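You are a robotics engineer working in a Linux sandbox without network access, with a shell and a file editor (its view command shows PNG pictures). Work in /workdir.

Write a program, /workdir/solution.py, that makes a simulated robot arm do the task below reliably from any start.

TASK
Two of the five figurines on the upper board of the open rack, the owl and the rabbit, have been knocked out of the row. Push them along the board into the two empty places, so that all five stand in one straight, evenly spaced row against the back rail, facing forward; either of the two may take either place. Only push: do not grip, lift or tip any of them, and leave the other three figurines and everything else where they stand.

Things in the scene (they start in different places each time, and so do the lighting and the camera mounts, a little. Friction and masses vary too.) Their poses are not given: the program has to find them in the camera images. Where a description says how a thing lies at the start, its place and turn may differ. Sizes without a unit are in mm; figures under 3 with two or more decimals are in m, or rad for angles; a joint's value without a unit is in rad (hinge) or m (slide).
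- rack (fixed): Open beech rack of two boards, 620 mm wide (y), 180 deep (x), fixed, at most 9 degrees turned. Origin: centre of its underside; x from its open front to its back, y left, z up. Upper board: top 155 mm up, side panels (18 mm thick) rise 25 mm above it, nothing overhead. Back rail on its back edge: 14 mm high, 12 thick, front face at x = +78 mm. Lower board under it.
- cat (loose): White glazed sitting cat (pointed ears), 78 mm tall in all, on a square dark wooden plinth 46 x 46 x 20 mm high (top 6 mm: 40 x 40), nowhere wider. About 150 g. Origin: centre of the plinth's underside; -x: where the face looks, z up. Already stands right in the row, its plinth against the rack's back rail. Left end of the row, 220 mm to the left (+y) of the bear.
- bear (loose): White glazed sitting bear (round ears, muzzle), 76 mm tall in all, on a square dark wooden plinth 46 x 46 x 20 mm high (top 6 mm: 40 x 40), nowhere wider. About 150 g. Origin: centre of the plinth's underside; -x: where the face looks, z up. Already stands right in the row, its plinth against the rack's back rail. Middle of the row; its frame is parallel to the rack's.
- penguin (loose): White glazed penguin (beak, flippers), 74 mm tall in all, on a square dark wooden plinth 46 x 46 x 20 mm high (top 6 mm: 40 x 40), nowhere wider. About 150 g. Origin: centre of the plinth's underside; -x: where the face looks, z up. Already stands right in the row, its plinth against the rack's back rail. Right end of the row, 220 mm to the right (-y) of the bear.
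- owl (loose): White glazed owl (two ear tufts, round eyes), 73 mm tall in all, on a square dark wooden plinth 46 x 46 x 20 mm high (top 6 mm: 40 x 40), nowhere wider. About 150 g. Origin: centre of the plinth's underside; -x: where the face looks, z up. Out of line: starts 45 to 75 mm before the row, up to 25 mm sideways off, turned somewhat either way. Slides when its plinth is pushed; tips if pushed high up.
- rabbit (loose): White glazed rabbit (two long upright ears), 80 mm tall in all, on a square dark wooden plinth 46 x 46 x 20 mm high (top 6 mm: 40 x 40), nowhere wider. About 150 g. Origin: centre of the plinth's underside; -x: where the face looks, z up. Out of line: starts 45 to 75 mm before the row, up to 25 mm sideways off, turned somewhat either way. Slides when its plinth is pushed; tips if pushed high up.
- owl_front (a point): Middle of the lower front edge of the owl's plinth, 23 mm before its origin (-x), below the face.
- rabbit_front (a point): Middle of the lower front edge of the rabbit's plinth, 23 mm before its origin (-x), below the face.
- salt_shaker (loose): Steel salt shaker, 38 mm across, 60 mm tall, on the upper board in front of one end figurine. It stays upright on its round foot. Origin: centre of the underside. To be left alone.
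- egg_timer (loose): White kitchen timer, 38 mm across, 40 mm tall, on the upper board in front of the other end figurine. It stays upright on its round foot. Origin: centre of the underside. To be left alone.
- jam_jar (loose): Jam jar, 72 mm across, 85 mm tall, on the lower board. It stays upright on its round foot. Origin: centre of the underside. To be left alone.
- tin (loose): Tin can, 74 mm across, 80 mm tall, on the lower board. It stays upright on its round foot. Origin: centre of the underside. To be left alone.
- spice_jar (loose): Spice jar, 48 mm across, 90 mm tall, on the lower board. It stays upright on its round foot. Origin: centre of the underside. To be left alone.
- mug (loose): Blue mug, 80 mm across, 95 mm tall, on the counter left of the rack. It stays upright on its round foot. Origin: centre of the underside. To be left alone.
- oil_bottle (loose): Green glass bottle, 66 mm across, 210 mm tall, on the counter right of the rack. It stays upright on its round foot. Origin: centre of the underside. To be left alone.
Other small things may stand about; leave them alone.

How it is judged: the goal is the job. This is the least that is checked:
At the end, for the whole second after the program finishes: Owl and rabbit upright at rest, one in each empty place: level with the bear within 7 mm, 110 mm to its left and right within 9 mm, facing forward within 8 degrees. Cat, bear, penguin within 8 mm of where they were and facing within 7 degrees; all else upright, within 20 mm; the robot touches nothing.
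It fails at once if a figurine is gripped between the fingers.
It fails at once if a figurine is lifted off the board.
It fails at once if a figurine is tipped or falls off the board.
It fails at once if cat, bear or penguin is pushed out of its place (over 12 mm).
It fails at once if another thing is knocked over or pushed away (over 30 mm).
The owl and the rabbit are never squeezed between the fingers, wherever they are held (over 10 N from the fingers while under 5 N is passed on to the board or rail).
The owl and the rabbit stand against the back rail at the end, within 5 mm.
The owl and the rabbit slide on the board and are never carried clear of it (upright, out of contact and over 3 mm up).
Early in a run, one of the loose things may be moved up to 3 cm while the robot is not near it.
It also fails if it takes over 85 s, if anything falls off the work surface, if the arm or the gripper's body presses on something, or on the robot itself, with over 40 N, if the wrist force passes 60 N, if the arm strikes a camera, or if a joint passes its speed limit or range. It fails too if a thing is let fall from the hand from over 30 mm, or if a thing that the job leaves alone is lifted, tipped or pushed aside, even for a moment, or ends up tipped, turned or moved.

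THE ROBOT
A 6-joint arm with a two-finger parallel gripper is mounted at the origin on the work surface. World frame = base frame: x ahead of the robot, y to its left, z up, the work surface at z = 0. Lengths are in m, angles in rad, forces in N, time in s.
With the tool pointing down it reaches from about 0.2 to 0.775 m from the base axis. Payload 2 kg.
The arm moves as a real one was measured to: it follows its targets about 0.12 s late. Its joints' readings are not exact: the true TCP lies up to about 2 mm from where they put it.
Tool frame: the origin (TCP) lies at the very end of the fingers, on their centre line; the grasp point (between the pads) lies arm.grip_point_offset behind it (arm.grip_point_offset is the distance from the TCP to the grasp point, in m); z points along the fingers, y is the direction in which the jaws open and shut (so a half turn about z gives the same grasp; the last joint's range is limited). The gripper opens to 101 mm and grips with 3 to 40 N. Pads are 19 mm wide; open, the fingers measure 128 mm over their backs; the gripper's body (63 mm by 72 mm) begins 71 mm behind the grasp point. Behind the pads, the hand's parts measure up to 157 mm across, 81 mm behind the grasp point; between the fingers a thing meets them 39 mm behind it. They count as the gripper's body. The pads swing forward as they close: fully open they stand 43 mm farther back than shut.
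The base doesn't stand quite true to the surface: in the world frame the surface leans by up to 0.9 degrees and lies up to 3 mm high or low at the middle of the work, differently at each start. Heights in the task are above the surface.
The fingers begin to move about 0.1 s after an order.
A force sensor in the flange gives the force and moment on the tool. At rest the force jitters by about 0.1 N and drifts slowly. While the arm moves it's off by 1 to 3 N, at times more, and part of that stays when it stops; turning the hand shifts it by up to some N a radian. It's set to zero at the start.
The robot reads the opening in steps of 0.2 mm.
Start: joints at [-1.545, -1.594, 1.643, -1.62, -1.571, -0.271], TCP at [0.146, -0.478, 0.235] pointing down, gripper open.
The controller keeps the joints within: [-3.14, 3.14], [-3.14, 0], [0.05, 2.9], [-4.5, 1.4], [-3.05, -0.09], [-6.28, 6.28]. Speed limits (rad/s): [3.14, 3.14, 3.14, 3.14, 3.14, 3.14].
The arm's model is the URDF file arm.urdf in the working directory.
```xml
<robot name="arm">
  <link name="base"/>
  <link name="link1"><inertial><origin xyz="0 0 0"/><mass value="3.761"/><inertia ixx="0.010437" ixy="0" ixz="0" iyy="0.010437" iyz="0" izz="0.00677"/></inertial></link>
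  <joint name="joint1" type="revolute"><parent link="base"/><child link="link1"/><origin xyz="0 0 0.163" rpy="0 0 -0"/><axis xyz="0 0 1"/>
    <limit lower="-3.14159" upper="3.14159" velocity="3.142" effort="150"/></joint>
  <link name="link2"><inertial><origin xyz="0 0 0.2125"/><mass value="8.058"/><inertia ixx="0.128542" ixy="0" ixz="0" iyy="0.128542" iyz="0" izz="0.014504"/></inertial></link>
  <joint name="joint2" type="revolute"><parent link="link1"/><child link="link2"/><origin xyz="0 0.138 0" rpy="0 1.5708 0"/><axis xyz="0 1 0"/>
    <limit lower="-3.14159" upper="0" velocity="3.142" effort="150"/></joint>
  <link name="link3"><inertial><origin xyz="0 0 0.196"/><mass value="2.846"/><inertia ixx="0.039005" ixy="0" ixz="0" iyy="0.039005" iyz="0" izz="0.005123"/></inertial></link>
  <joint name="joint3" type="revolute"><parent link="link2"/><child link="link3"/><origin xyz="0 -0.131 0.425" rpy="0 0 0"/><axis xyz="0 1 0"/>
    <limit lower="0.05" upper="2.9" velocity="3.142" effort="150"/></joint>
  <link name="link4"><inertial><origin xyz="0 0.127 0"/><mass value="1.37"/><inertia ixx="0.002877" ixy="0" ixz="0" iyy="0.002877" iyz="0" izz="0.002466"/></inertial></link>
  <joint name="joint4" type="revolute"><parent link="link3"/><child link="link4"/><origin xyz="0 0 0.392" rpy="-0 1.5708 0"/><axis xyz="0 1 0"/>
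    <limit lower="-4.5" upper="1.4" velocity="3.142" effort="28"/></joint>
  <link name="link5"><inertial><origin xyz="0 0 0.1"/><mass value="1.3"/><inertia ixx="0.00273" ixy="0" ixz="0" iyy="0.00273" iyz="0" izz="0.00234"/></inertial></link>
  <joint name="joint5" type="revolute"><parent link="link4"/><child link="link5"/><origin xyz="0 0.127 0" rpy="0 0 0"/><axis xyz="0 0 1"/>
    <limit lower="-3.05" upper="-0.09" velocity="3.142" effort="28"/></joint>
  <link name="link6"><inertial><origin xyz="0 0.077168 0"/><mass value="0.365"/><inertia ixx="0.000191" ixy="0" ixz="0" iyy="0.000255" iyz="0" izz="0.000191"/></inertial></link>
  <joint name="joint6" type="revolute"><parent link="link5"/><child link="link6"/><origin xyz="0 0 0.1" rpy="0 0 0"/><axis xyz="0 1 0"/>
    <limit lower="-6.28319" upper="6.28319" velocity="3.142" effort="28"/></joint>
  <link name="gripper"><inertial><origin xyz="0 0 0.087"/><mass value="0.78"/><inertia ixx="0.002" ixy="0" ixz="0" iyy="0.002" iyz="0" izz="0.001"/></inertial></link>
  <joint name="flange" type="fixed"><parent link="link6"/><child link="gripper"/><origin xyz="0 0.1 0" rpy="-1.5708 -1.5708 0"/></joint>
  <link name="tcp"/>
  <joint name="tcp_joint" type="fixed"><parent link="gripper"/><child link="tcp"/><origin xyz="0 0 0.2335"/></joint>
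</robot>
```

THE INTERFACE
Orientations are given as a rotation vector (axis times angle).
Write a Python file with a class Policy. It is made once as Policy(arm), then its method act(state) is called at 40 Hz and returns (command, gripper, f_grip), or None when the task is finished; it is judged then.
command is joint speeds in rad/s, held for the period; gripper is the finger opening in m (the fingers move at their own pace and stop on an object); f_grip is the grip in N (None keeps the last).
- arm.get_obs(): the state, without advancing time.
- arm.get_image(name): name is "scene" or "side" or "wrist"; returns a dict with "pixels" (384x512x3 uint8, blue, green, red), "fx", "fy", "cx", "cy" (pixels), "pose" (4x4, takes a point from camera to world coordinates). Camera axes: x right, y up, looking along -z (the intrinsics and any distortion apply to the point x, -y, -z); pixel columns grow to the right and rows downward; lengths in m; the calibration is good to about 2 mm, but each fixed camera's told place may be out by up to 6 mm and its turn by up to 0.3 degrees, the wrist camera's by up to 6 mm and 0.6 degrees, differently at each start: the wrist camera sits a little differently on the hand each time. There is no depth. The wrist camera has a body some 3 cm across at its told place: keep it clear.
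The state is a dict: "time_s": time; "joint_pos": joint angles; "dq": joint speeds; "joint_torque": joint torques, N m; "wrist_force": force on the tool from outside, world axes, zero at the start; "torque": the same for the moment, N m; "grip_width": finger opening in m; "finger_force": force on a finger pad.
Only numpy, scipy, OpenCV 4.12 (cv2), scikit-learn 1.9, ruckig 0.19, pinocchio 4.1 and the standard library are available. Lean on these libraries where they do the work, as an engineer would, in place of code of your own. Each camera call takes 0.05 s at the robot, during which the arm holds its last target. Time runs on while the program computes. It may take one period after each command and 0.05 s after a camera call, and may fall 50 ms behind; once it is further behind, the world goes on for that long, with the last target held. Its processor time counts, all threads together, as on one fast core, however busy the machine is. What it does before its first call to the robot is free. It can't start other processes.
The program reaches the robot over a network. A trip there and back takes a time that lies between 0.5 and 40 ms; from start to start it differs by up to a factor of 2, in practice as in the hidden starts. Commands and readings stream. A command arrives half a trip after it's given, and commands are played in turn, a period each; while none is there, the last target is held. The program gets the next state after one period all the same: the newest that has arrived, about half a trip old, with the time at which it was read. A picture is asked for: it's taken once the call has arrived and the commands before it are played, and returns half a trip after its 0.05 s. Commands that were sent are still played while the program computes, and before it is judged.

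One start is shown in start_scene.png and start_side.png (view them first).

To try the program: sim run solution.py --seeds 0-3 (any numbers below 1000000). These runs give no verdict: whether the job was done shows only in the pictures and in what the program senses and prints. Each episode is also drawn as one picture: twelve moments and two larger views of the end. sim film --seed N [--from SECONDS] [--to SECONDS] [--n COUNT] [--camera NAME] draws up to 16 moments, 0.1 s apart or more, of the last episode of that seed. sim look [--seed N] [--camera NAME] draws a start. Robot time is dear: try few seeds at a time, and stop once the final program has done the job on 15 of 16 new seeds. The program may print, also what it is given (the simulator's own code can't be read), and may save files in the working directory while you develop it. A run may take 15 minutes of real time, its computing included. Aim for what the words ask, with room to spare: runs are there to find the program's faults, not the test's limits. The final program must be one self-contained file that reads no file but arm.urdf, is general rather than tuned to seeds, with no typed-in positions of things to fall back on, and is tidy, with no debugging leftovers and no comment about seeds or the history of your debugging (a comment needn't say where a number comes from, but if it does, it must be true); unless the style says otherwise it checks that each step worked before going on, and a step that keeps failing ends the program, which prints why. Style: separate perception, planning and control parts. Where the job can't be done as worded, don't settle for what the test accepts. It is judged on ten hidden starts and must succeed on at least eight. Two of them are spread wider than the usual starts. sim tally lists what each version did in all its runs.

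View /workdir/start_scene.png

View /workdir/start_side.png

```bash
cd /workdir; ls -la; sim --help; cat arm.urdf | head -5; nproc; python -V
```

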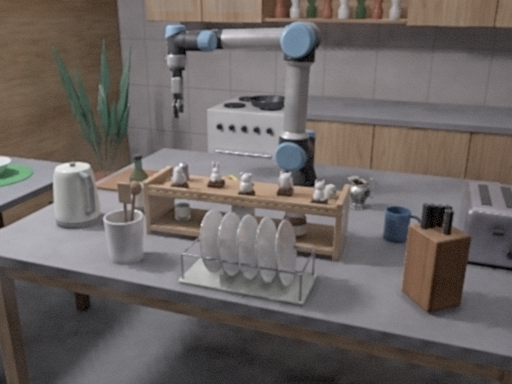

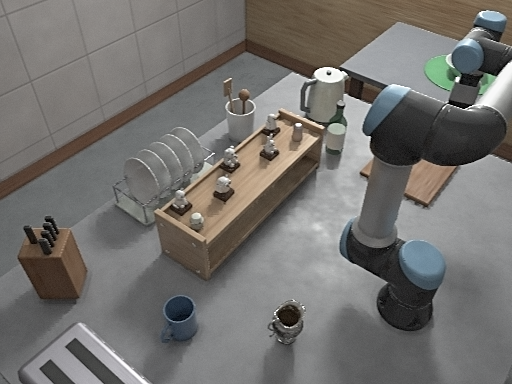

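```text
total 568
drwxr-xr-x  3 agent agent   4096 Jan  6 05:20 .
drwxr-xr-x 23 root  root    4096 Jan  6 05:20 ..
-rw-r--r--  1 agent agent   2854 Jan  1  1970 arm.urdf
drwxr-xr-x  2 agent agent   4096 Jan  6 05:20 pics
-rw-r--r--  1 agent agent 269049 Jan  1  1970 start_scene.png
-rw-r--r--  1 agent agent 290899 Jan  1  1970 start_side.png
usage: sim [-h] {run,look,film,tally} ...

positional arguments:
  {run,look,film,tally}

options:
  -h, --help            show this help message and exit
<robot name="arm">
  <link name="base"/>
  <link name="link1"><inertial><origin xyz="0 0 0"/><mass value="3.761"/><inertia ixx="0.010437" ixy="0" ixz="0" iyy="0.010437" iyz="0" izz="0.00677"/></inertial></link>
  <joint name="joint1" type="revolute"><parent link="base"/><child link="link1"/><origin xyz="0 0 0.163" rpy="0 0 -0"/><axis xyz="0 0 1"/>
    <limit lower="-3.14159" upper="3.14159" velocity="3.142" effort="150"/></joint>
4
Python 3.13.15
```

```bash
cd /workdir; for c in run look film tally; do sim $c --help; done; ls pics; sim look --seed 0 --camera wrist; sim look --seed 1; ls pics; python -c "import matplotlib, mujoco"
```

```text
usage: sim run [-h] [--seeds SEEDS] [--film] program

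positional arguments:
  program

options:
  -h, --help     show this help message and exit
  --seeds SEEDS
  --film
usage: sim look [-h] [--seed SEED] [--camera CAMERA]

options:
  -h, --help       show this help message and exit
  --seed SEED
  --camera CAMERA
usage: sim film [-h] [--seed SEED] [--from START] [--to STOP] [--n N]
                [--camera CAMERA]

options:
  -h, --help       show this help message and exit
  --seed SEED
  --from START
  --to STOP
  --n N
  --camera CAMERA
usage: sim tally [-h] [program]

positional arguments:
  program

options:
  -h, --help  show this help message and exit
picture: /workdir/pics/look_1.png
picture: /workdir/pics/look_2.png
look_1.png
look_2.png
Traceback (most recent call last):
  File "<string>", line 1, in <module>
    import matplotlib, mujoco
ModuleNotFoundError: No module named 'matplotlib'
```

View /workdir/pics/look_1.png

View /workdir/pics/look_2.png

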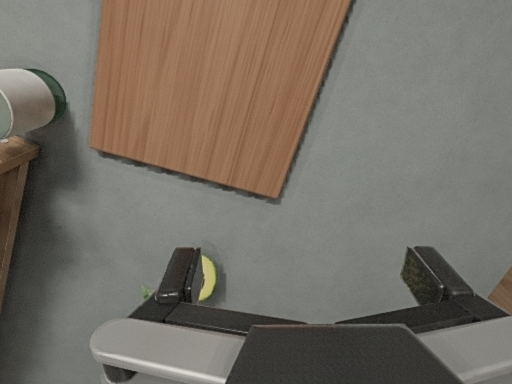

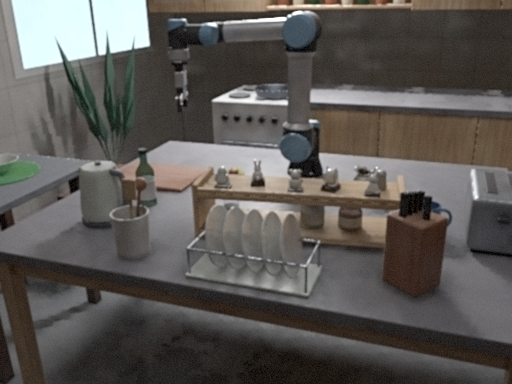

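```bash
cd /workdir; mkdir -p dev; cat > dev/probe0.py <<'E'
import numpy as np, pickle, time, os
class Policy:
    def __init__(s, arm):
        s.arm=arm
        print([a for a in dir(arm) if not a.startswith('_')], arm.grip_point_offset, os.getcwd())
    def act(s, st):
        d={'st':st}
        for n in ('scene','side','wrist'):
            d[n]=s.arm.get_image(n)
            print(n,{k:v for k,v in d[n].items() if k!='pixels'})
        print(st)
        pickle.dump(d,open('dev/start_%d.pkl'%(time.time_ns()%10**12//10**6),'wb'))
        return None
E
sim run dev/probe0.py --seeds 0-3; ls dev
```

```text
seed 0: ran (1.48 s)
  peaks (forces smoothed over 0.04 s; joint_speed as a share of its limit): {'wrist_N': 0.03, 'joint_speed': 0.0}
  printed:
    ['MotionError', 'get_image', 'get_obs', 'grip_point_offset'] 0.015 /workdir
    scene {'fx': 512.433367731108, 'fy': 512.433367731108, 'cx': 255.88522301770868, 'cy': 191.83883513572917, 'pose': array([[-0.32507307, -0.32905393,  0.88659518,  2.00010951],
           [ 0.94554704, -0.1293308 ,  0.2986877 ,  0.47809823],
           [ 0.01637971,  0.93541277,  0.35317793,  0.70994738],
           [ 0.        ,  0.        ,  0.        ,  1.        ]])}
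    side {'fx': 483.2683148531493, 'fy': 483.2683148531493, 'cx': 260.99417930058195, 'cy': 193.541018197746, 'pose': array([[-0.79187626,  0.43067808, -0.43295309, -0.14226728],
           [-0.61061706, -0.56871066,  0.55110343,  0.79001468],
           [-0.00887687,  0.70077427,  0.71332785,  1.16974019],
           [ 0.        ,  0.        ,  0.        ,  1.        ]])}
    wrist {'fx': 310.7487184132692, 'fy': 310.7487184132692, 'cx': 256.62468873380965, 'cy': 190.38889809753806, 'pose': array([[-0.95640615,  0.26582998,  0.12092022,  0.19427306],
           [-0.29203534, -0.87286137, -0.39093272, -0.56189065],
           [ 0.00162496, -0.40920344,  0.91244173,  0.40885778],
           [ 0.        ,  0.        ,  0.        ,  1.        ]])}
    {'time_s': 0.0, 'joint_pos': array([-1.5453  , -1.5939  ,  1.6434  , -1.6203  , -1.5708  , -0.271308]), 'dq': array([ 8.79269733e-04, -4.34960590e-04, -1.88942125e-03, -1.62836897e-04,
           -1.08976295e-03,  4.82018071e-05]), 'joint_torque': array([-9.99418188e-02, -2.10764768e+01, -2.25228691e+01, -2.44059187e+00,
           -4.82196352e-03,  1.27909807e-02]), 'wrist_force': array([0., 0., 0.]), 'torque': array([-2.99880770e-05, -4.21941824e-04,  2.55236997e-04]), 'finger_force': 0.0, 'grip_width': 0.1008}
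seed 1: ran (1.47 s)
  peaks (forces smoothed over 0.04 s; joint_speed as a share of its limit): {'wrist_N': 0.02, 'joint_speed': 0.0}
  printed:
    ['MotionError', 'get_image', 'get_obs', 'grip_point_offset'] 0.015 /workdir
    scene {'fx': 512.433367731108, 'fy': 512.433367731108, 'cx': 255.88522301770868, 'cy': 191.83883513572917, 'pose': array([[-0.33714987, -0.33718039,  0.87899906,  1.9927003 ],
           [ 0.94131577, -0.10490921,  0.3208094 ,  0.50533   ],
           [-0.01595554,  0.93557653,  0.35276334,  0.6848571 ],
           [ 0.        ,  0.        ,  0.        ,  1.        ]])}
    side {'fx': 483.2683148531493, 'fy': 483.2683148531493, 'cx': 260.99417930058195, 'cy': 193.541018197746, 'pose': array([[-0.8032717 ,  0.43092566, -0.4111662 , -0.11169401],
           [-0.59554455, -0.57065277,  0.56540437,  0.79813823],
           [ 0.00901412,  0.69904112,  0.71502466,  1.16278595],
           [ 0.        ,  0.        ,  0.        ,  1.        ]])}
    wrist {'fx': 310.7487184132692, 'fy': 310.7487184132692, 'cx': 256.62468873380965, 'cy': 190.38889809753806, 'pose': array([[-0.95640619,  0.26582983,  0.1209202 ,  0.1942703 ],
           [-0.29203519, -0.87286142, -0.39093271, -0.56189175],
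           [ 0.00162501, -0.40920342,  0.91244174,  0.40886075],
           [ 0.        ,  0.        ,  0.        ,  1.        ]])}
    {'time_s': 0.0, 'joint_pos': array([-1.5453  , -1.5939  ,  1.6434  , -1.6203  , -1.5708  , -0.271296]), 'dq': array([-0.00039122,  0.0004915 , -0.00044661, -0.00067839,  0.00198753,
            0.00097248]), 'joint_torque': array([  0.31650812, -21.48877613, -22.48116861,  -2.42020199,
             0.05182585,   0.0299544 ]), 'wrist_force': array([0., 0., 0.]), 'torque': array([0.00489055, 0.00326018, 0.00184281]), 'finger_force': 0.0, 'grip_width': 0.1008}
seed 2: ran (1.49 s)
  peaks (forces smoothed over 0.04 s; joint_speed as a share of its limit): {'wrist_N': 0.03, 'joint_speed': 0.0}
  printed:
    ['MotionError', 'get_image', 'get_obs', 'grip_point_offset'] 0.015 /workdir
    scene {'fx': 512.433367731108, 'fy': 512.433367731108, 'cx': 255.88522301770868, 'cy': 191.83883513572917, 'pose': array([[-0.34098661, -0.32040161,  0.88378218,  1.97058748],
           [ 0.93967081, -0.14349973,  0.31052631,  0.50293794],
           [ 0.02732937,  0.93634963,  0.35000353,  0.7067899 ],
           [ 0.        ,  0.        ,  0.        ,  1.        ]])}
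    side {'fx': 483.2683148531493, 'fy': 483.2683148531493, 'cx': 260.99417930058195, 'cy': 193.541018197746, 'pose': array([[-0.7791222 ,  0.44561075, -0.44090777, -0.14417818],
           [-0.62686298, -0.55003904,  0.55181507,  0.7959493 ],
           [ 0.00337824,  0.70632013,  0.7078845 ,  1.17030151],
           [ 0.        ,  0.        ,  0.        ,  1.        ]])}
    wrist {'fx': 310.7487184132692, 'fy': 310.7487184132692, 'cx': 256.62468873380965, 'cy': 190.38889809753806, 'pose': array([[-0.95640617,  0.26582994,  0.12092016,  0.1942711 ],
           [-0.29203527, -0.87286143, -0.39093265, -0.56188985],
           [ 0.00162494, -0.40920334,  0.91244177,  0.40886233],
           [ 0.        ,  0.        ,  0.        ,  1.        ]])}
    {'time_s': 0.0, 'joint_pos': array([-1.5453  , -1.5939  ,  1.6434  , -1.6203  , -1.5708  , -0.271296]), 'dq': array([-0.00079877, -0.00070429,  0.00042815,  0.00024647,  0.00078296,
           -0.00118913]), 'joint_torque': array([-1.95414850e-01, -2.10632611e+01, -2.25291917e+01, -2.44456006e+00,
           -7.01097831e-03, -2.31463221e-02]), 'wrist_force': array([0., 0., 0.]), 'torque': array([-7.50754247e-05,  7.10489439e-04,  5.35775434e-04]), 'finger_force': 0.0, 'grip_width': 0.1008}
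seed 3: ran (1.48 s)
  peaks (forces smoothed over 0.04 s; joint_speed as a share of its limit): {'wrist_N': 0.05, 'joint_speed': 0.0}
  printed:
    ['MotionError', 'get_image', 'get_obs', 'grip_point_offset'] 0.015 /workdir
    scene {'fx': 512.433367731108, 'fy': 512.433367731108, 'cx': 255.88522301770868, 'cy': 191.83883513572917, 'pose': array([[-0.34534923, -0.33161636,  0.87793194,  1.9790758 ],
           [ 0.93845527, -0.11608074,  0.32531056,  0.50776667],
           [-0.00596732,  0.93624561,  0.35129552,  0.71966167],
           [ 0.        ,  0.        ,  0.        ,  1.        ]])}
    side {'fx': 483.2683148531493, 'fy': 483.2683148531493, 'cx': 260.99417930058195, 'cy': 193.541018197746, 'pose': array([[-0.78962142,  0.43438212, -0.43337072, -0.14303084],
           [-0.61357918, -0.56394735,  0.55270605,  0.80468494],
           [-0.00431265,  0.70233579,  0.71183273,  1.14619932],
           [ 0.        ,  0.        ,  0.        ,  1.        ]])}
    wrist {'fx': 310.7487184132692, 'fy': 310.7487184132692, 'cx': 256.62468873380965, 'cy': 190.38889809753806, 'pose': array([[-0.95640619,  0.26582987,  0.12092011,  0.19427257],
           [-0.29203519, -0.87286142, -0.39093273, -0.56188962],
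           [ 0.0016249 , -0.40920341,  0.91244174,  0.40886013],
           [ 0.        ,  0.        ,  0.        ,  1.        ]])}
    {'time_s': 0.0, 'joint_pos': array([-1.5453  , -1.5939  ,  1.6434  , -1.6203  , -1.5708  , -0.271296]), 'dq': array([-0.00100106,  0.00051627,  0.00013575,  0.0006098 , -0.00062593,
           -0.00088898]), 'joint_torque': array([-3.79875200e-01, -2.13770704e+01, -2.25176473e+01, -2.39718758e+00,
           -1.27384466e-02, -4.61519108e-03]), 'wrist_force': array([0., 0., 0.]), 'torque': array([-0.00385006,  0.00060302,  0.00293499]), 'finger_force': 0.0, 'grip_width': 0.1008}
4 run
probe0.py
start_911810.pkl
start_911968.pkl
start_912658.pkl
start_912668.pkl
```

```bash
cd /workdir; cat > dev/a.py <<'E'
import numpy as np, pickle, glob, cv2, pinocchio as pin
np.set_printoptions(precision=4,suppress=True)
m=pin.buildModelFromUrdf('arm.urdf'); d=m.createData(); f=m.getFrameId('tcp')
ims=[]
for p in sorted(glob.glob('dev/start_*.pkl')):
    D=pickle.load(open(p,'rb'))
    pin.framesForwardKinematics(m,d,D['st']['joint_pos']); T=d.oMf[f].homogeneous
    ims.append(cv2.resize(D['side']['pixels'][40:340,80:420],None,fx=2.4,fy=2.4,interpolation=cv2.INTER_CUBIC))
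print(T, np.linalg.inv(T)@D['wrist']['pose'])
cv2.imwrite('pics/a.png',np.vstack([np.hstack(ims[:2]),np.hstack(ims[2:])]))
E
python dev/a.py
```

View /workdir/pics/a.png

```text
[[ 0.2925 -0.9563 -0.      0.1462]
 [-0.9563 -0.2925  0.     -0.4781]
 [-0.      0.     -1.      0.235 ]
 [ 0.      0.      0.      1.    ]] [[-0.0004  0.9124  0.4092  0.0941]
 [ 1.      0.0011 -0.0013 -0.0214]
 [-0.0016  0.4092 -0.9124 -0.1739]
 [ 0.      0.      0.      1.    ]]
```

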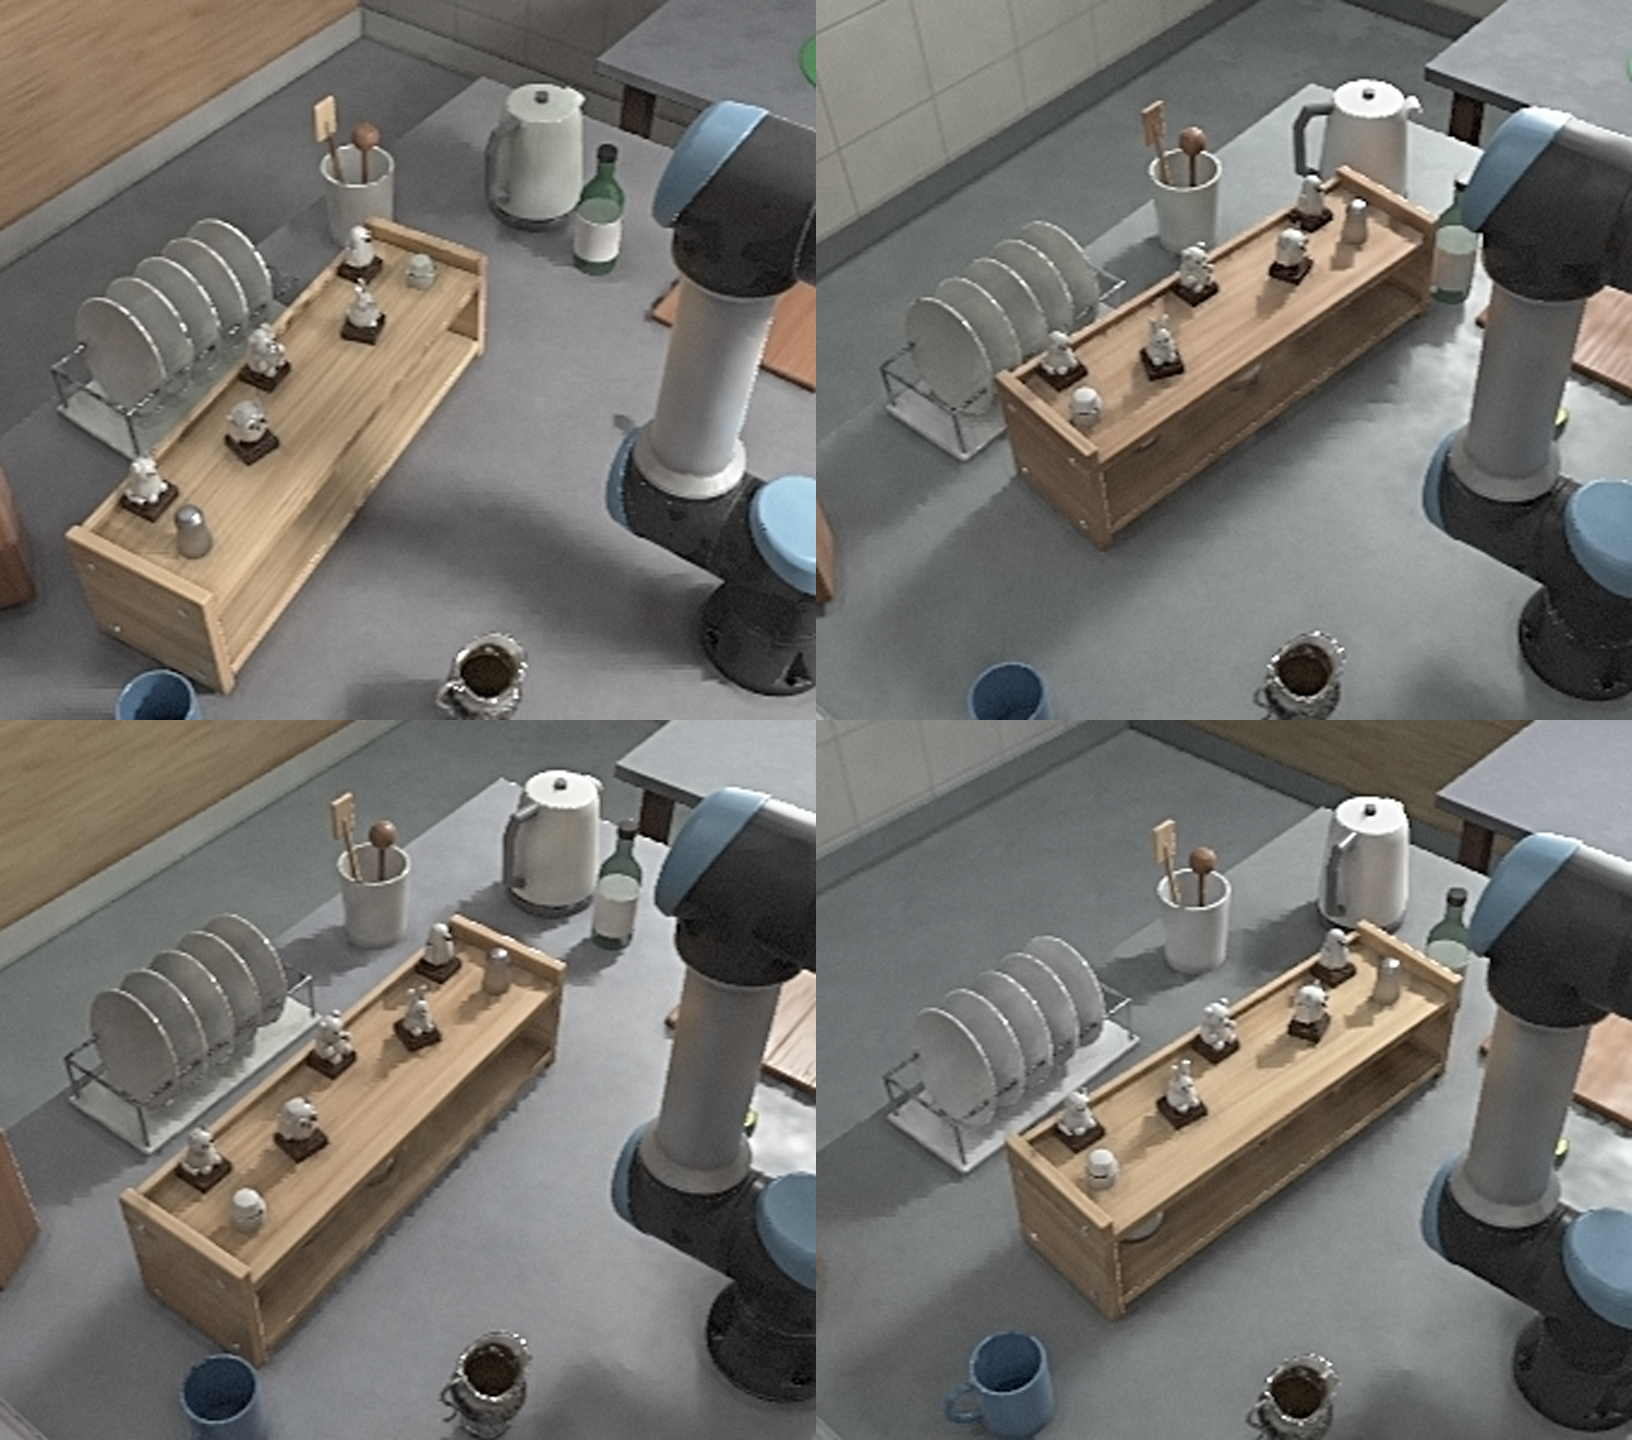

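```bash
cd /workdir; cat > dev/b.py <<'E'
import numpy as np, pickle, glob, cv2
def proj(im,P):
    T=im['pose']; c=(P-T[:3,3])@T[:3,:3]
    return np.stack([im['cx']+im['fx']*c[...,0]/-c[...,2], im['cy']+im['fy']*c[...,1]/c[...,2]],-1)
out=[]
for p in sorted(glob.glob('dev/start_*.pkl')):
    D=pickle.load(open(p,'rb')); im=D['side']
    X,Y=np.meshgrid(0.8-np.arange(500)*.001,0.45-np.arange(900)*.001,indexing='ij')
    uv=proj(im,np.stack([X,Y,X*0+.165],-1)).astype('f4')
    o=cv2.remap(im['pixels'],uv[...,0],uv[...,1],cv2.INTER_CUBIC)
    o[::100]=255;o[:,50::100]=255
    out.append(o)
cv2.imwrite('pics/a.png',np.vstack([np.hstack(out[:2]),np.hstack(out[2:])]))
E
python dev/b.py
```

View /workdir/pics/a.png

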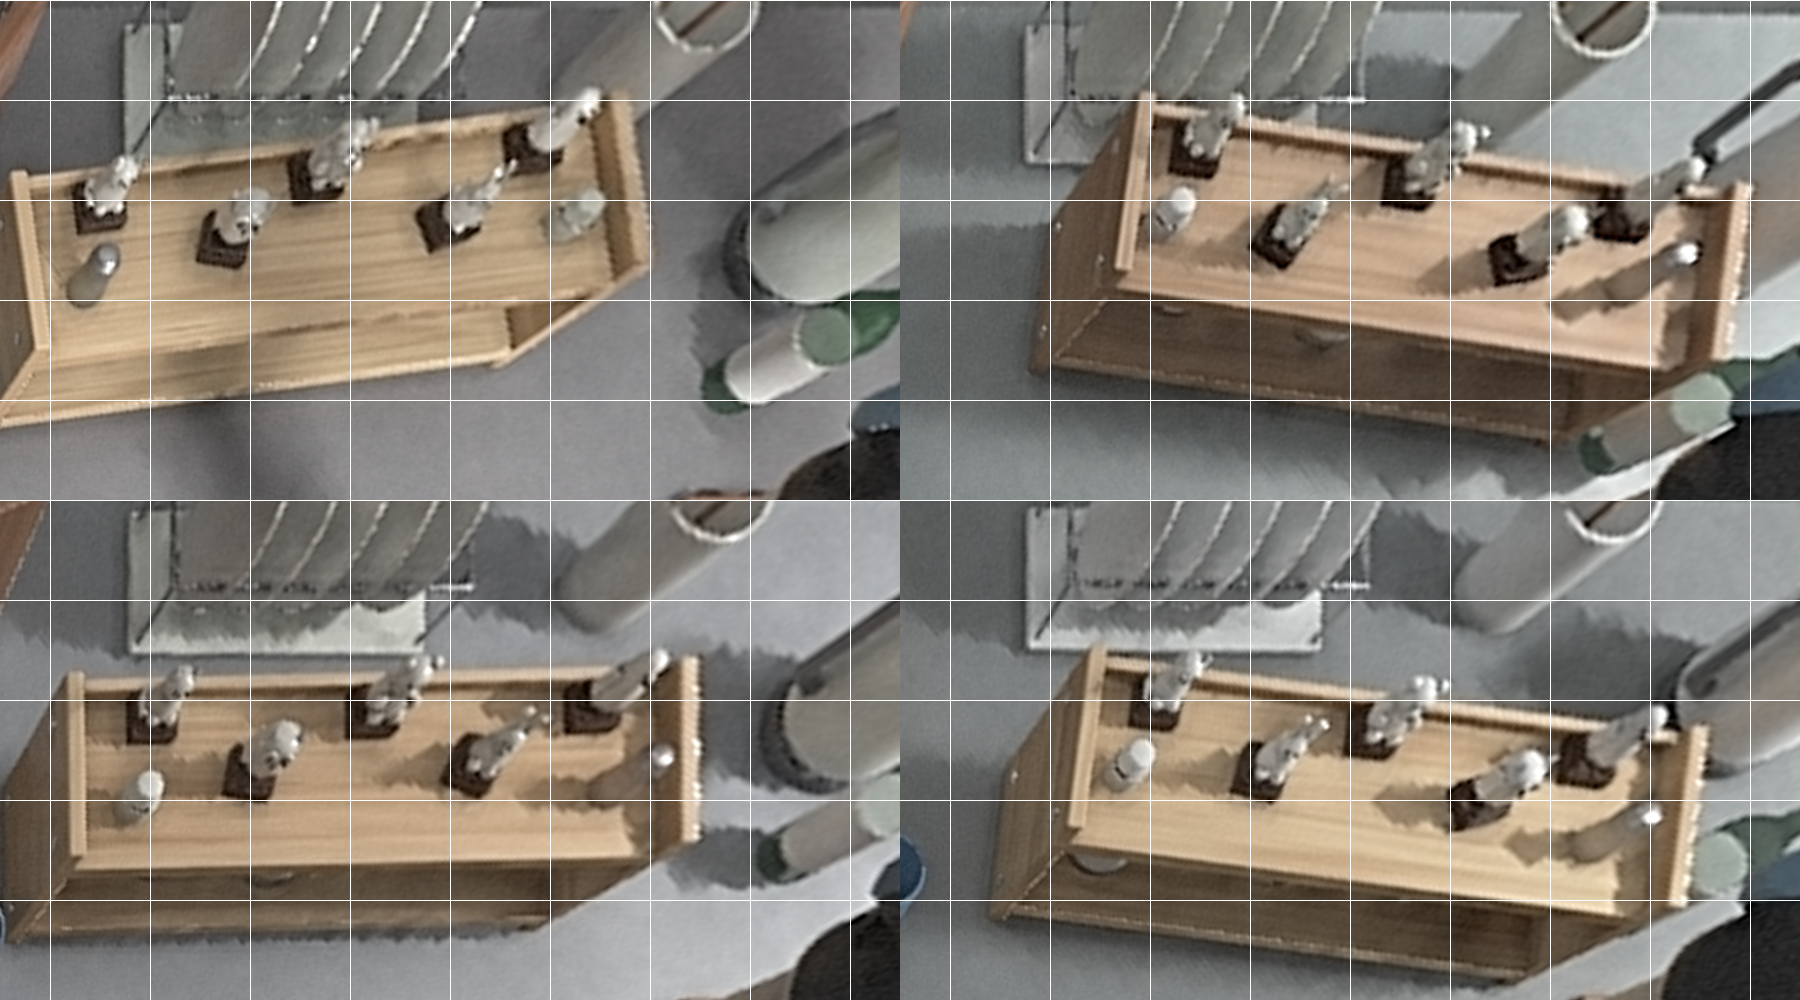

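```bash
cd /workdir; cat > dev/lib.py <<'E'
import numpy as np, cv2, pinocchio as pin
from scipy.spatial.transform import Rotation as Rot
from ruckig import Ruckig, InputParameter, Trajectory
DT=0.025
def proj(im,P):
    T=im['pose']; c=(P-T[:3,3])@T[:3,:3]
    return np.stack([im['cx']+im['fx']*c[...,0]/-c[...,2], im['cy']+im['fy']*c[...,1]/c[...,2]],-1)
def coarse(im,dbg=False):
    s=.002
    X,Y=np.meshgrid(np.arange(.25,.85,s),np.arange(-.6,.6,s),indexing='ij')
    uv=proj(im,np.stack([X,Y,X*0+.165],-1)).astype('f4')
    o=cv2.remap(im['pixels'],uv[...,0],uv[...,1],cv2.INTER_LINEAR,borderMode=cv2.BORDER_REPLICATE)
    f=o.astype('f4')+1
    red=f[...,2]; bg=cv2.medianBlur(o[...,2].copy(),51).astype('f4')+1
    dark=np.clip((.7-red/bg)/.25,0,1)
    wood=(((f[...,2]-f[...,0])/(f[...,2]+f[...,0])>.1)*(1-dark)).astype('f4')
    sc=cv2.blur(dark,(21,21))*cv2.blur(wood,(51,51))
    best=(-1,)
    for a in np.radians(np.arange(-12,12.1,.5)):
        d=np.array([-np.sin(a),np.cos(a)])*.22/s
        m=sc.copy()
        for k in(1,-1): m*=cv2.warpAffine(sc,np.array([[1,0,k*d[1]],[0,1,k*d[0]]]),sc.shape[::-1])
        i=np.unravel_index(m.argmax(),m.shape)
        if m[i]>best[0]: best=(m[i],X[i],Y[i],a)
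    return (best[0]**(1/3),)+best[1:] if not dbg else (best,sc)
class Kin:
    def __init__(s):
        s.m=pin.buildModelFromUrdf('arm.urdf'); s.d=s.m.createData(); s.f=s.m.getFrameId('tcp')
    def fk(s,q):
        pin.framesForwardKinematics(s.m,s.d,q); return s.d.oMf[s.f].homogeneous.copy()
    def ik(s,T,q):
        q=q.copy()
        for _ in range(100):
            C=s.fk(q); e=np.r_[T[:3,3]-C[:3,3],pin.log3(T[:3,:3]@C[:3,:3].T)]
            if np.abs(e).max()<1e-6: return q
            J=pin.computeFrameJacobian(s.m,s.d,q,s.f,pin.LOCAL_WORLD_ALIGNED)
            dq=np.linalg.solve(J.T@J+1e-6*np.eye(6),J.T@e); q+=dq*min(1,.3/np.abs(dq).max())
        raise RuntimeError('ik')
def hand(p,yaw,tilt):
    T=np.eye(4); T[:3,:3]=Rot.from_euler('ZY',[yaw,-tilt]).as_matrix()@np.diag([1,-1,-1]); T[:3,3]=p; return T
def prof(q0,q1,v,a,j):
    n=len(q0); i=InputParameter(n); i.current_position=list(q0); i.target_position=list(q1)
    i.max_velocity=[v]*n;i.max_acceleration=[a]*n;i.max_jerk=[j]*n
    t=Trajectory(n); Ruckig(n).calculate(i,t)
    return [np.array(t.at_time(min(x,t.duration))[0]) for x in np.arange(DT,t.duration+DT,DT)]
E
cat > dev/c.py <<'E'
import sys; sys.path.insert(0,'dev')
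from lib import *; import pickle,glob,time
out=[]
for p in sorted(glob.glob('dev/start_*.pkl')):
    D=pickle.load(open(p,'rb')); t=time.time(); print(coarse(D['side']),time.time()-t)
K=Kin(); q=D['st']['joint_pos']
for p,y,t in [((.55,0,.4),0,.42),((.45,0,.163),0,.42),((.6,.2,.163),0,.42),((0.05,.5,.8),np.pi/2,1.2)]: 
    q=K.ik(hand(p,y,t),q); print(q)
E
python dev/c.py
```

```text
(np.float32(0.33814177), np.float64(0.6140000000000003), np.float64(0.14000000000000068), np.float64(0.13962634015954636)) 0.05278825759887695
(np.float32(0.37089455), np.float64(0.6100000000000003), np.float64(-0.05199999999999949), np.float64(-0.15707963267948966)) 0.05024218559265137
(np.float32(0.4034494), np.float64(0.5820000000000003), np.float64(0.08600000000000063), np.float64(0.026179938779914945)) 0.04234457015991211
(np.float32(0.36543953), np.float64(0.5620000000000003), np.float64(-0.013999999999999457), np.float64(-0.1308996938995747)) 0.04396510124206543
[-0.32959829 -1.76710007  1.54654818 -1.75003131 -1.4384297  -0.30274094]
[-0.44088112 -2.01601137  2.31777004 -2.25639856 -1.3958964  -0.40680989]
[ 0.13854945 -1.48233642  1.90074188 -2.4056361  -1.62713691  0.12664595]
[ 0.55797826 -2.00450779  1.16568312 -1.66940971 -0.65888373 -0.52601217]
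```

```bash
cd /workdir; cat dev/lib.py > dev/probe1.py; cat >> dev/probe1.py <<'E'
import pickle,time
class Policy:
    def __init__(s, arm):
        s.arm=arm; s.K=Kin(); s.g=s.run(); s.w=.012; s.log=[]; s.tr=[]
    def act(s, st):
        s.st=st
        if not hasattr(s,'q'): s.q=st['joint_pos'].copy()
        q=next(s.g,None)
        if q is None: return None
        s.tr.append((st,s.q.copy()))
        v=(q-s.q)/DT; s.q=q
        return v,s.w,10
    def mj(s,q):
        for x in prof(s.q,q,1.2,2.5,15): yield x
        for _ in range(14): yield q
    def go(s,T): yield from s.mj(s.K.ik(T,s.q))
    def snap(s,n='wrist'):
        im=s.arm.get_image(n); im['q']=s.st['joint_pos']; im['qc']=s.q; im['w']=s.st['grip_width']; s.log.append(im)
    def run(s):
        _,x,y,a=coarse(s.arm.get_image('side')); print(x,y,a)
        def P(u,v,h): return np.array([x+u*np.cos(a)-v*np.sin(a),y+u*np.sin(a)+v*np.cos(a),.155+h])
        T=s.K.fk(s.q); T[2,3]=.42
        yield from s.go(T)
        for p,yw,t in [(P(-.06,0,.25),0,.42),(P(-.1,.11,.11),0,.42),(P(-.1,-.11,.11),0,.42),(P(-.1,-.11,.11),0,0),(P(-.06,-.11,.11),.8,.1),(P(-.06,.11,.11),-.8,.1),(P(-.13,.11,.11),0,.42),(P(-.13,.11,.015),0,.42),(P(-.13,.11,.3),0,.42)]:
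            yield from s.go(hand(p,a+yw,t)); s.snap()
        yield from s.go(hand((.3,.4,.7),1.2,.6))
        yield from s.go(hand((.03,.57,.83),2.21,.78)); s.snap('side')
        for w in(0,.025,.012):
            s.w=w
            for _ in range(25): yield s.q
            s.snap('side'); s.snap()
        q=s.q.copy(); q[5]+=np.pi/2
        yield from s.mj(q); s.snap('side')
        pickle.dump((s.log,s.tr),open('dev/p1.pkl','wb'))
E
sim run dev/probe1.py --seeds 1; cat > dev/d.py <<'E'
import pickle,cv2,numpy as np
L,tr=pickle.load(open('dev/p1.pkl','rb'))
I=[l['pixels'] for l in L]
cv2.imwrite('pics/a.png',np.vstack([np.hstack(I[i:i+3]) for i in(0,3,6)]))
I=[cv2.resize(I[i],None,fx=1.5,fy=1.5,interpolation=cv2.INTER_CUBIC) for i in (9,10,12,16,11,13)]
cv2.imwrite('pics/b.png',np.vstack([np.hstack(I[i:i+2]) for i in(0,2,4)]))
for l in L: print(np.round(l['q']-l['qc'],5),l['w'])
E
python dev/d.py
```

View /workdir/pics/a.png

View /workdir/pics/b.png

```text
seed 1: stopped at 19.53 s: the program stopped with an error, or used up its computing time (19.53 s, 0.06 s of it while the program computed)
  peaks (forces smoothed over 0.04 s; joint_speed as a share of its limit): {'wrist_N': 1.49, 'joint_speed': 0.38}
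  printed:
    Traceback (most recent call last):
      File "/workdir/dev/probe1.py", line 53, in act
        q=next(s.g,None)
      File "/workdir/dev/probe1.py", line 72, in run
        yield from s.go(hand((.03,.57,.83),2.21,.78)); s.snap('side')
        ^^^^^^^^^^^^^^^^^^^^^^^^^^^^^^^^^^^^^^^^^^^^^
      File "/workdir/dev/probe1.py", line 61, in go
        def go(s,T): yield from s.mj(s.K.ik(T,s.q))
                                     ~~~~~~^^^^^^^
      File "/workdir/dev/probe1.py", line 38, in ik
        raise RuntimeError('ik')
    RuntimeError: ik
    0.6140000000000003 0.14000000000000068 0.13962634015954636
seed 1 drawn, picture: /workdir/pics/film_5_1.png
1 run
Traceback (most recent call last):
  File "/workdir/dev/d.py", line 2, in <module>
    L,tr=pickle.load(open('dev/p1.pkl','rb'))
                     ~~~~^^^^^^^^^^^^^^^^^^^
FileNotFoundError: [Errno 2] No such file or directory: 'dev/p1.pkl'
```

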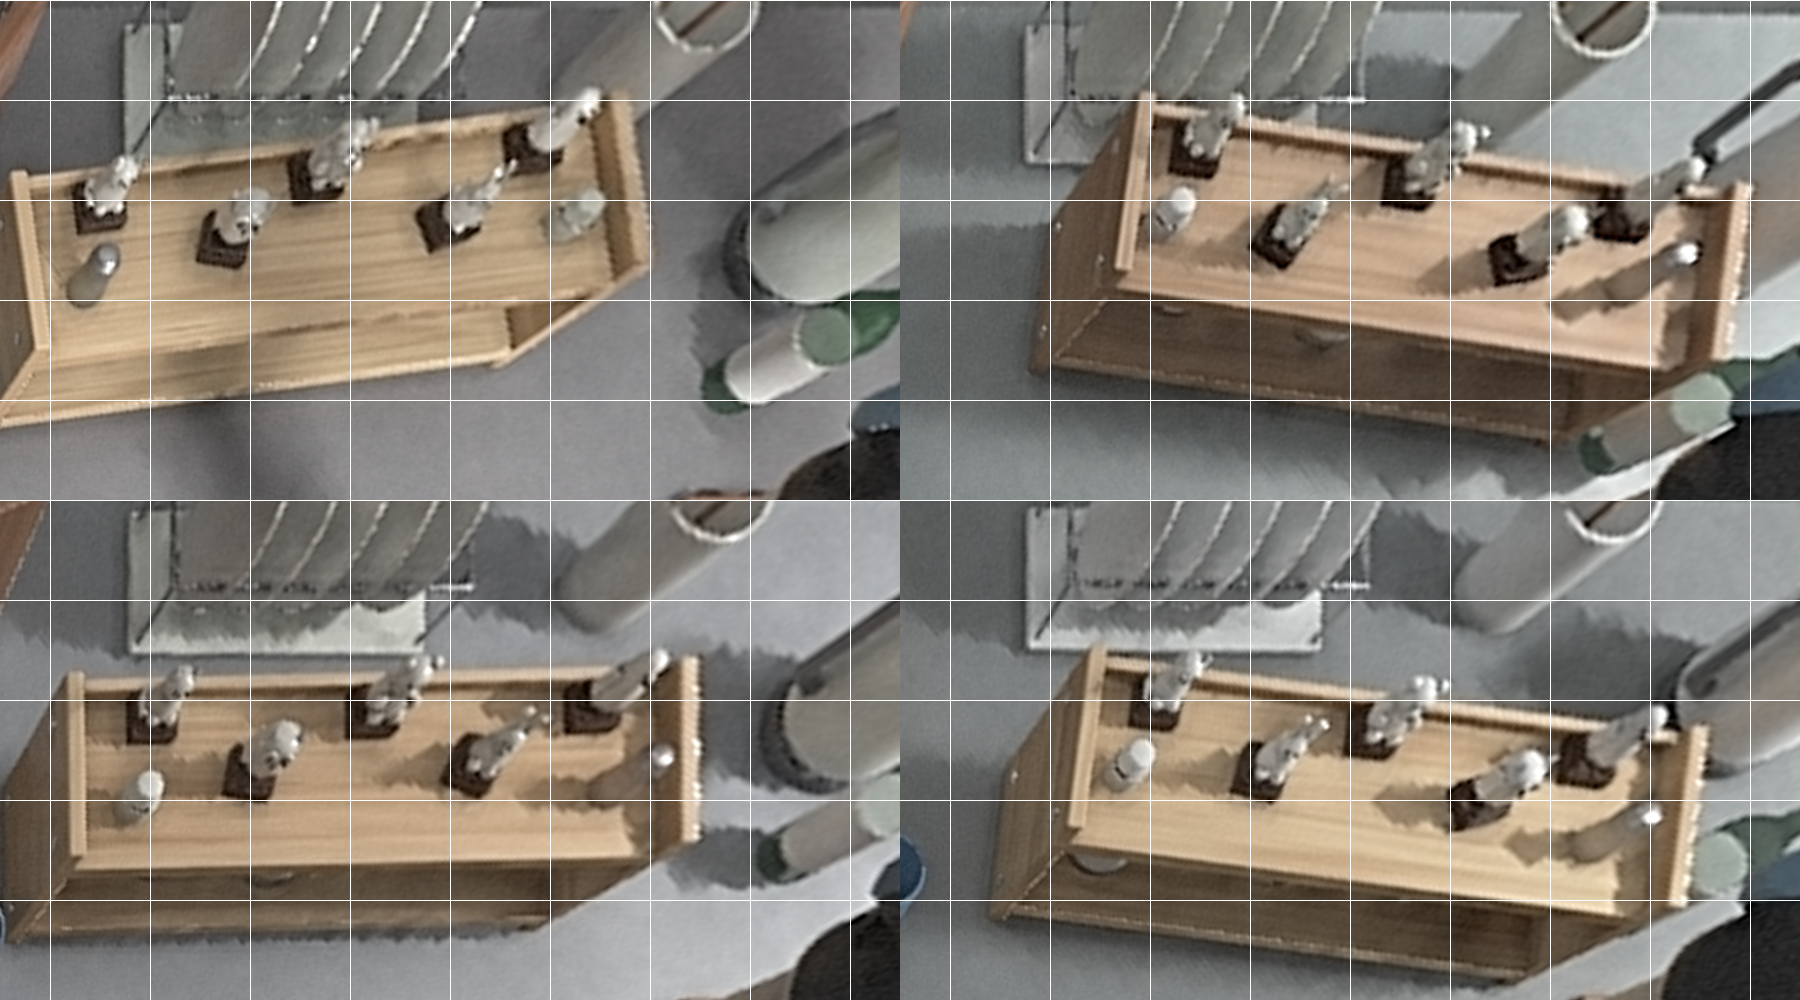

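```text
The path /workdir/pics/b.png does not exist. Please provide a valid path.
```

```bash
cd /workdir; python - <<'E'
import sys; sys.path.insert(0,'dev')
from lib import *
K=Kin(); q=np.array([0,-1.7,1.5,-1.7,-1.5,0.])
for p,y,t in [((.3,.4,.6),1.2,.6),((.03,.57,.76),2.21,.78)]: 
    q=K.ik(hand(p,y,t),q); print(q)
E
[ $? = 0 ] && sed -i 's/(.3,.4,.7)/(.3,.4,.6)/; s/(.03,.57,.83)/(.03,.57,.76)/' dev/probe1.py && sim run dev/probe1.py --seeds 1 && python dev/d.py
```

```text
[ 0.34118428 -1.79341725  1.07865355 -1.2763687  -1.1290974  -0.76310326]
Traceback (most recent call last):
  File "<stdin>", line 5, in <module>
  File "/workdir/dev/lib.py", line 38, in ik
    raise RuntimeError('ik')
RuntimeError: ik
```

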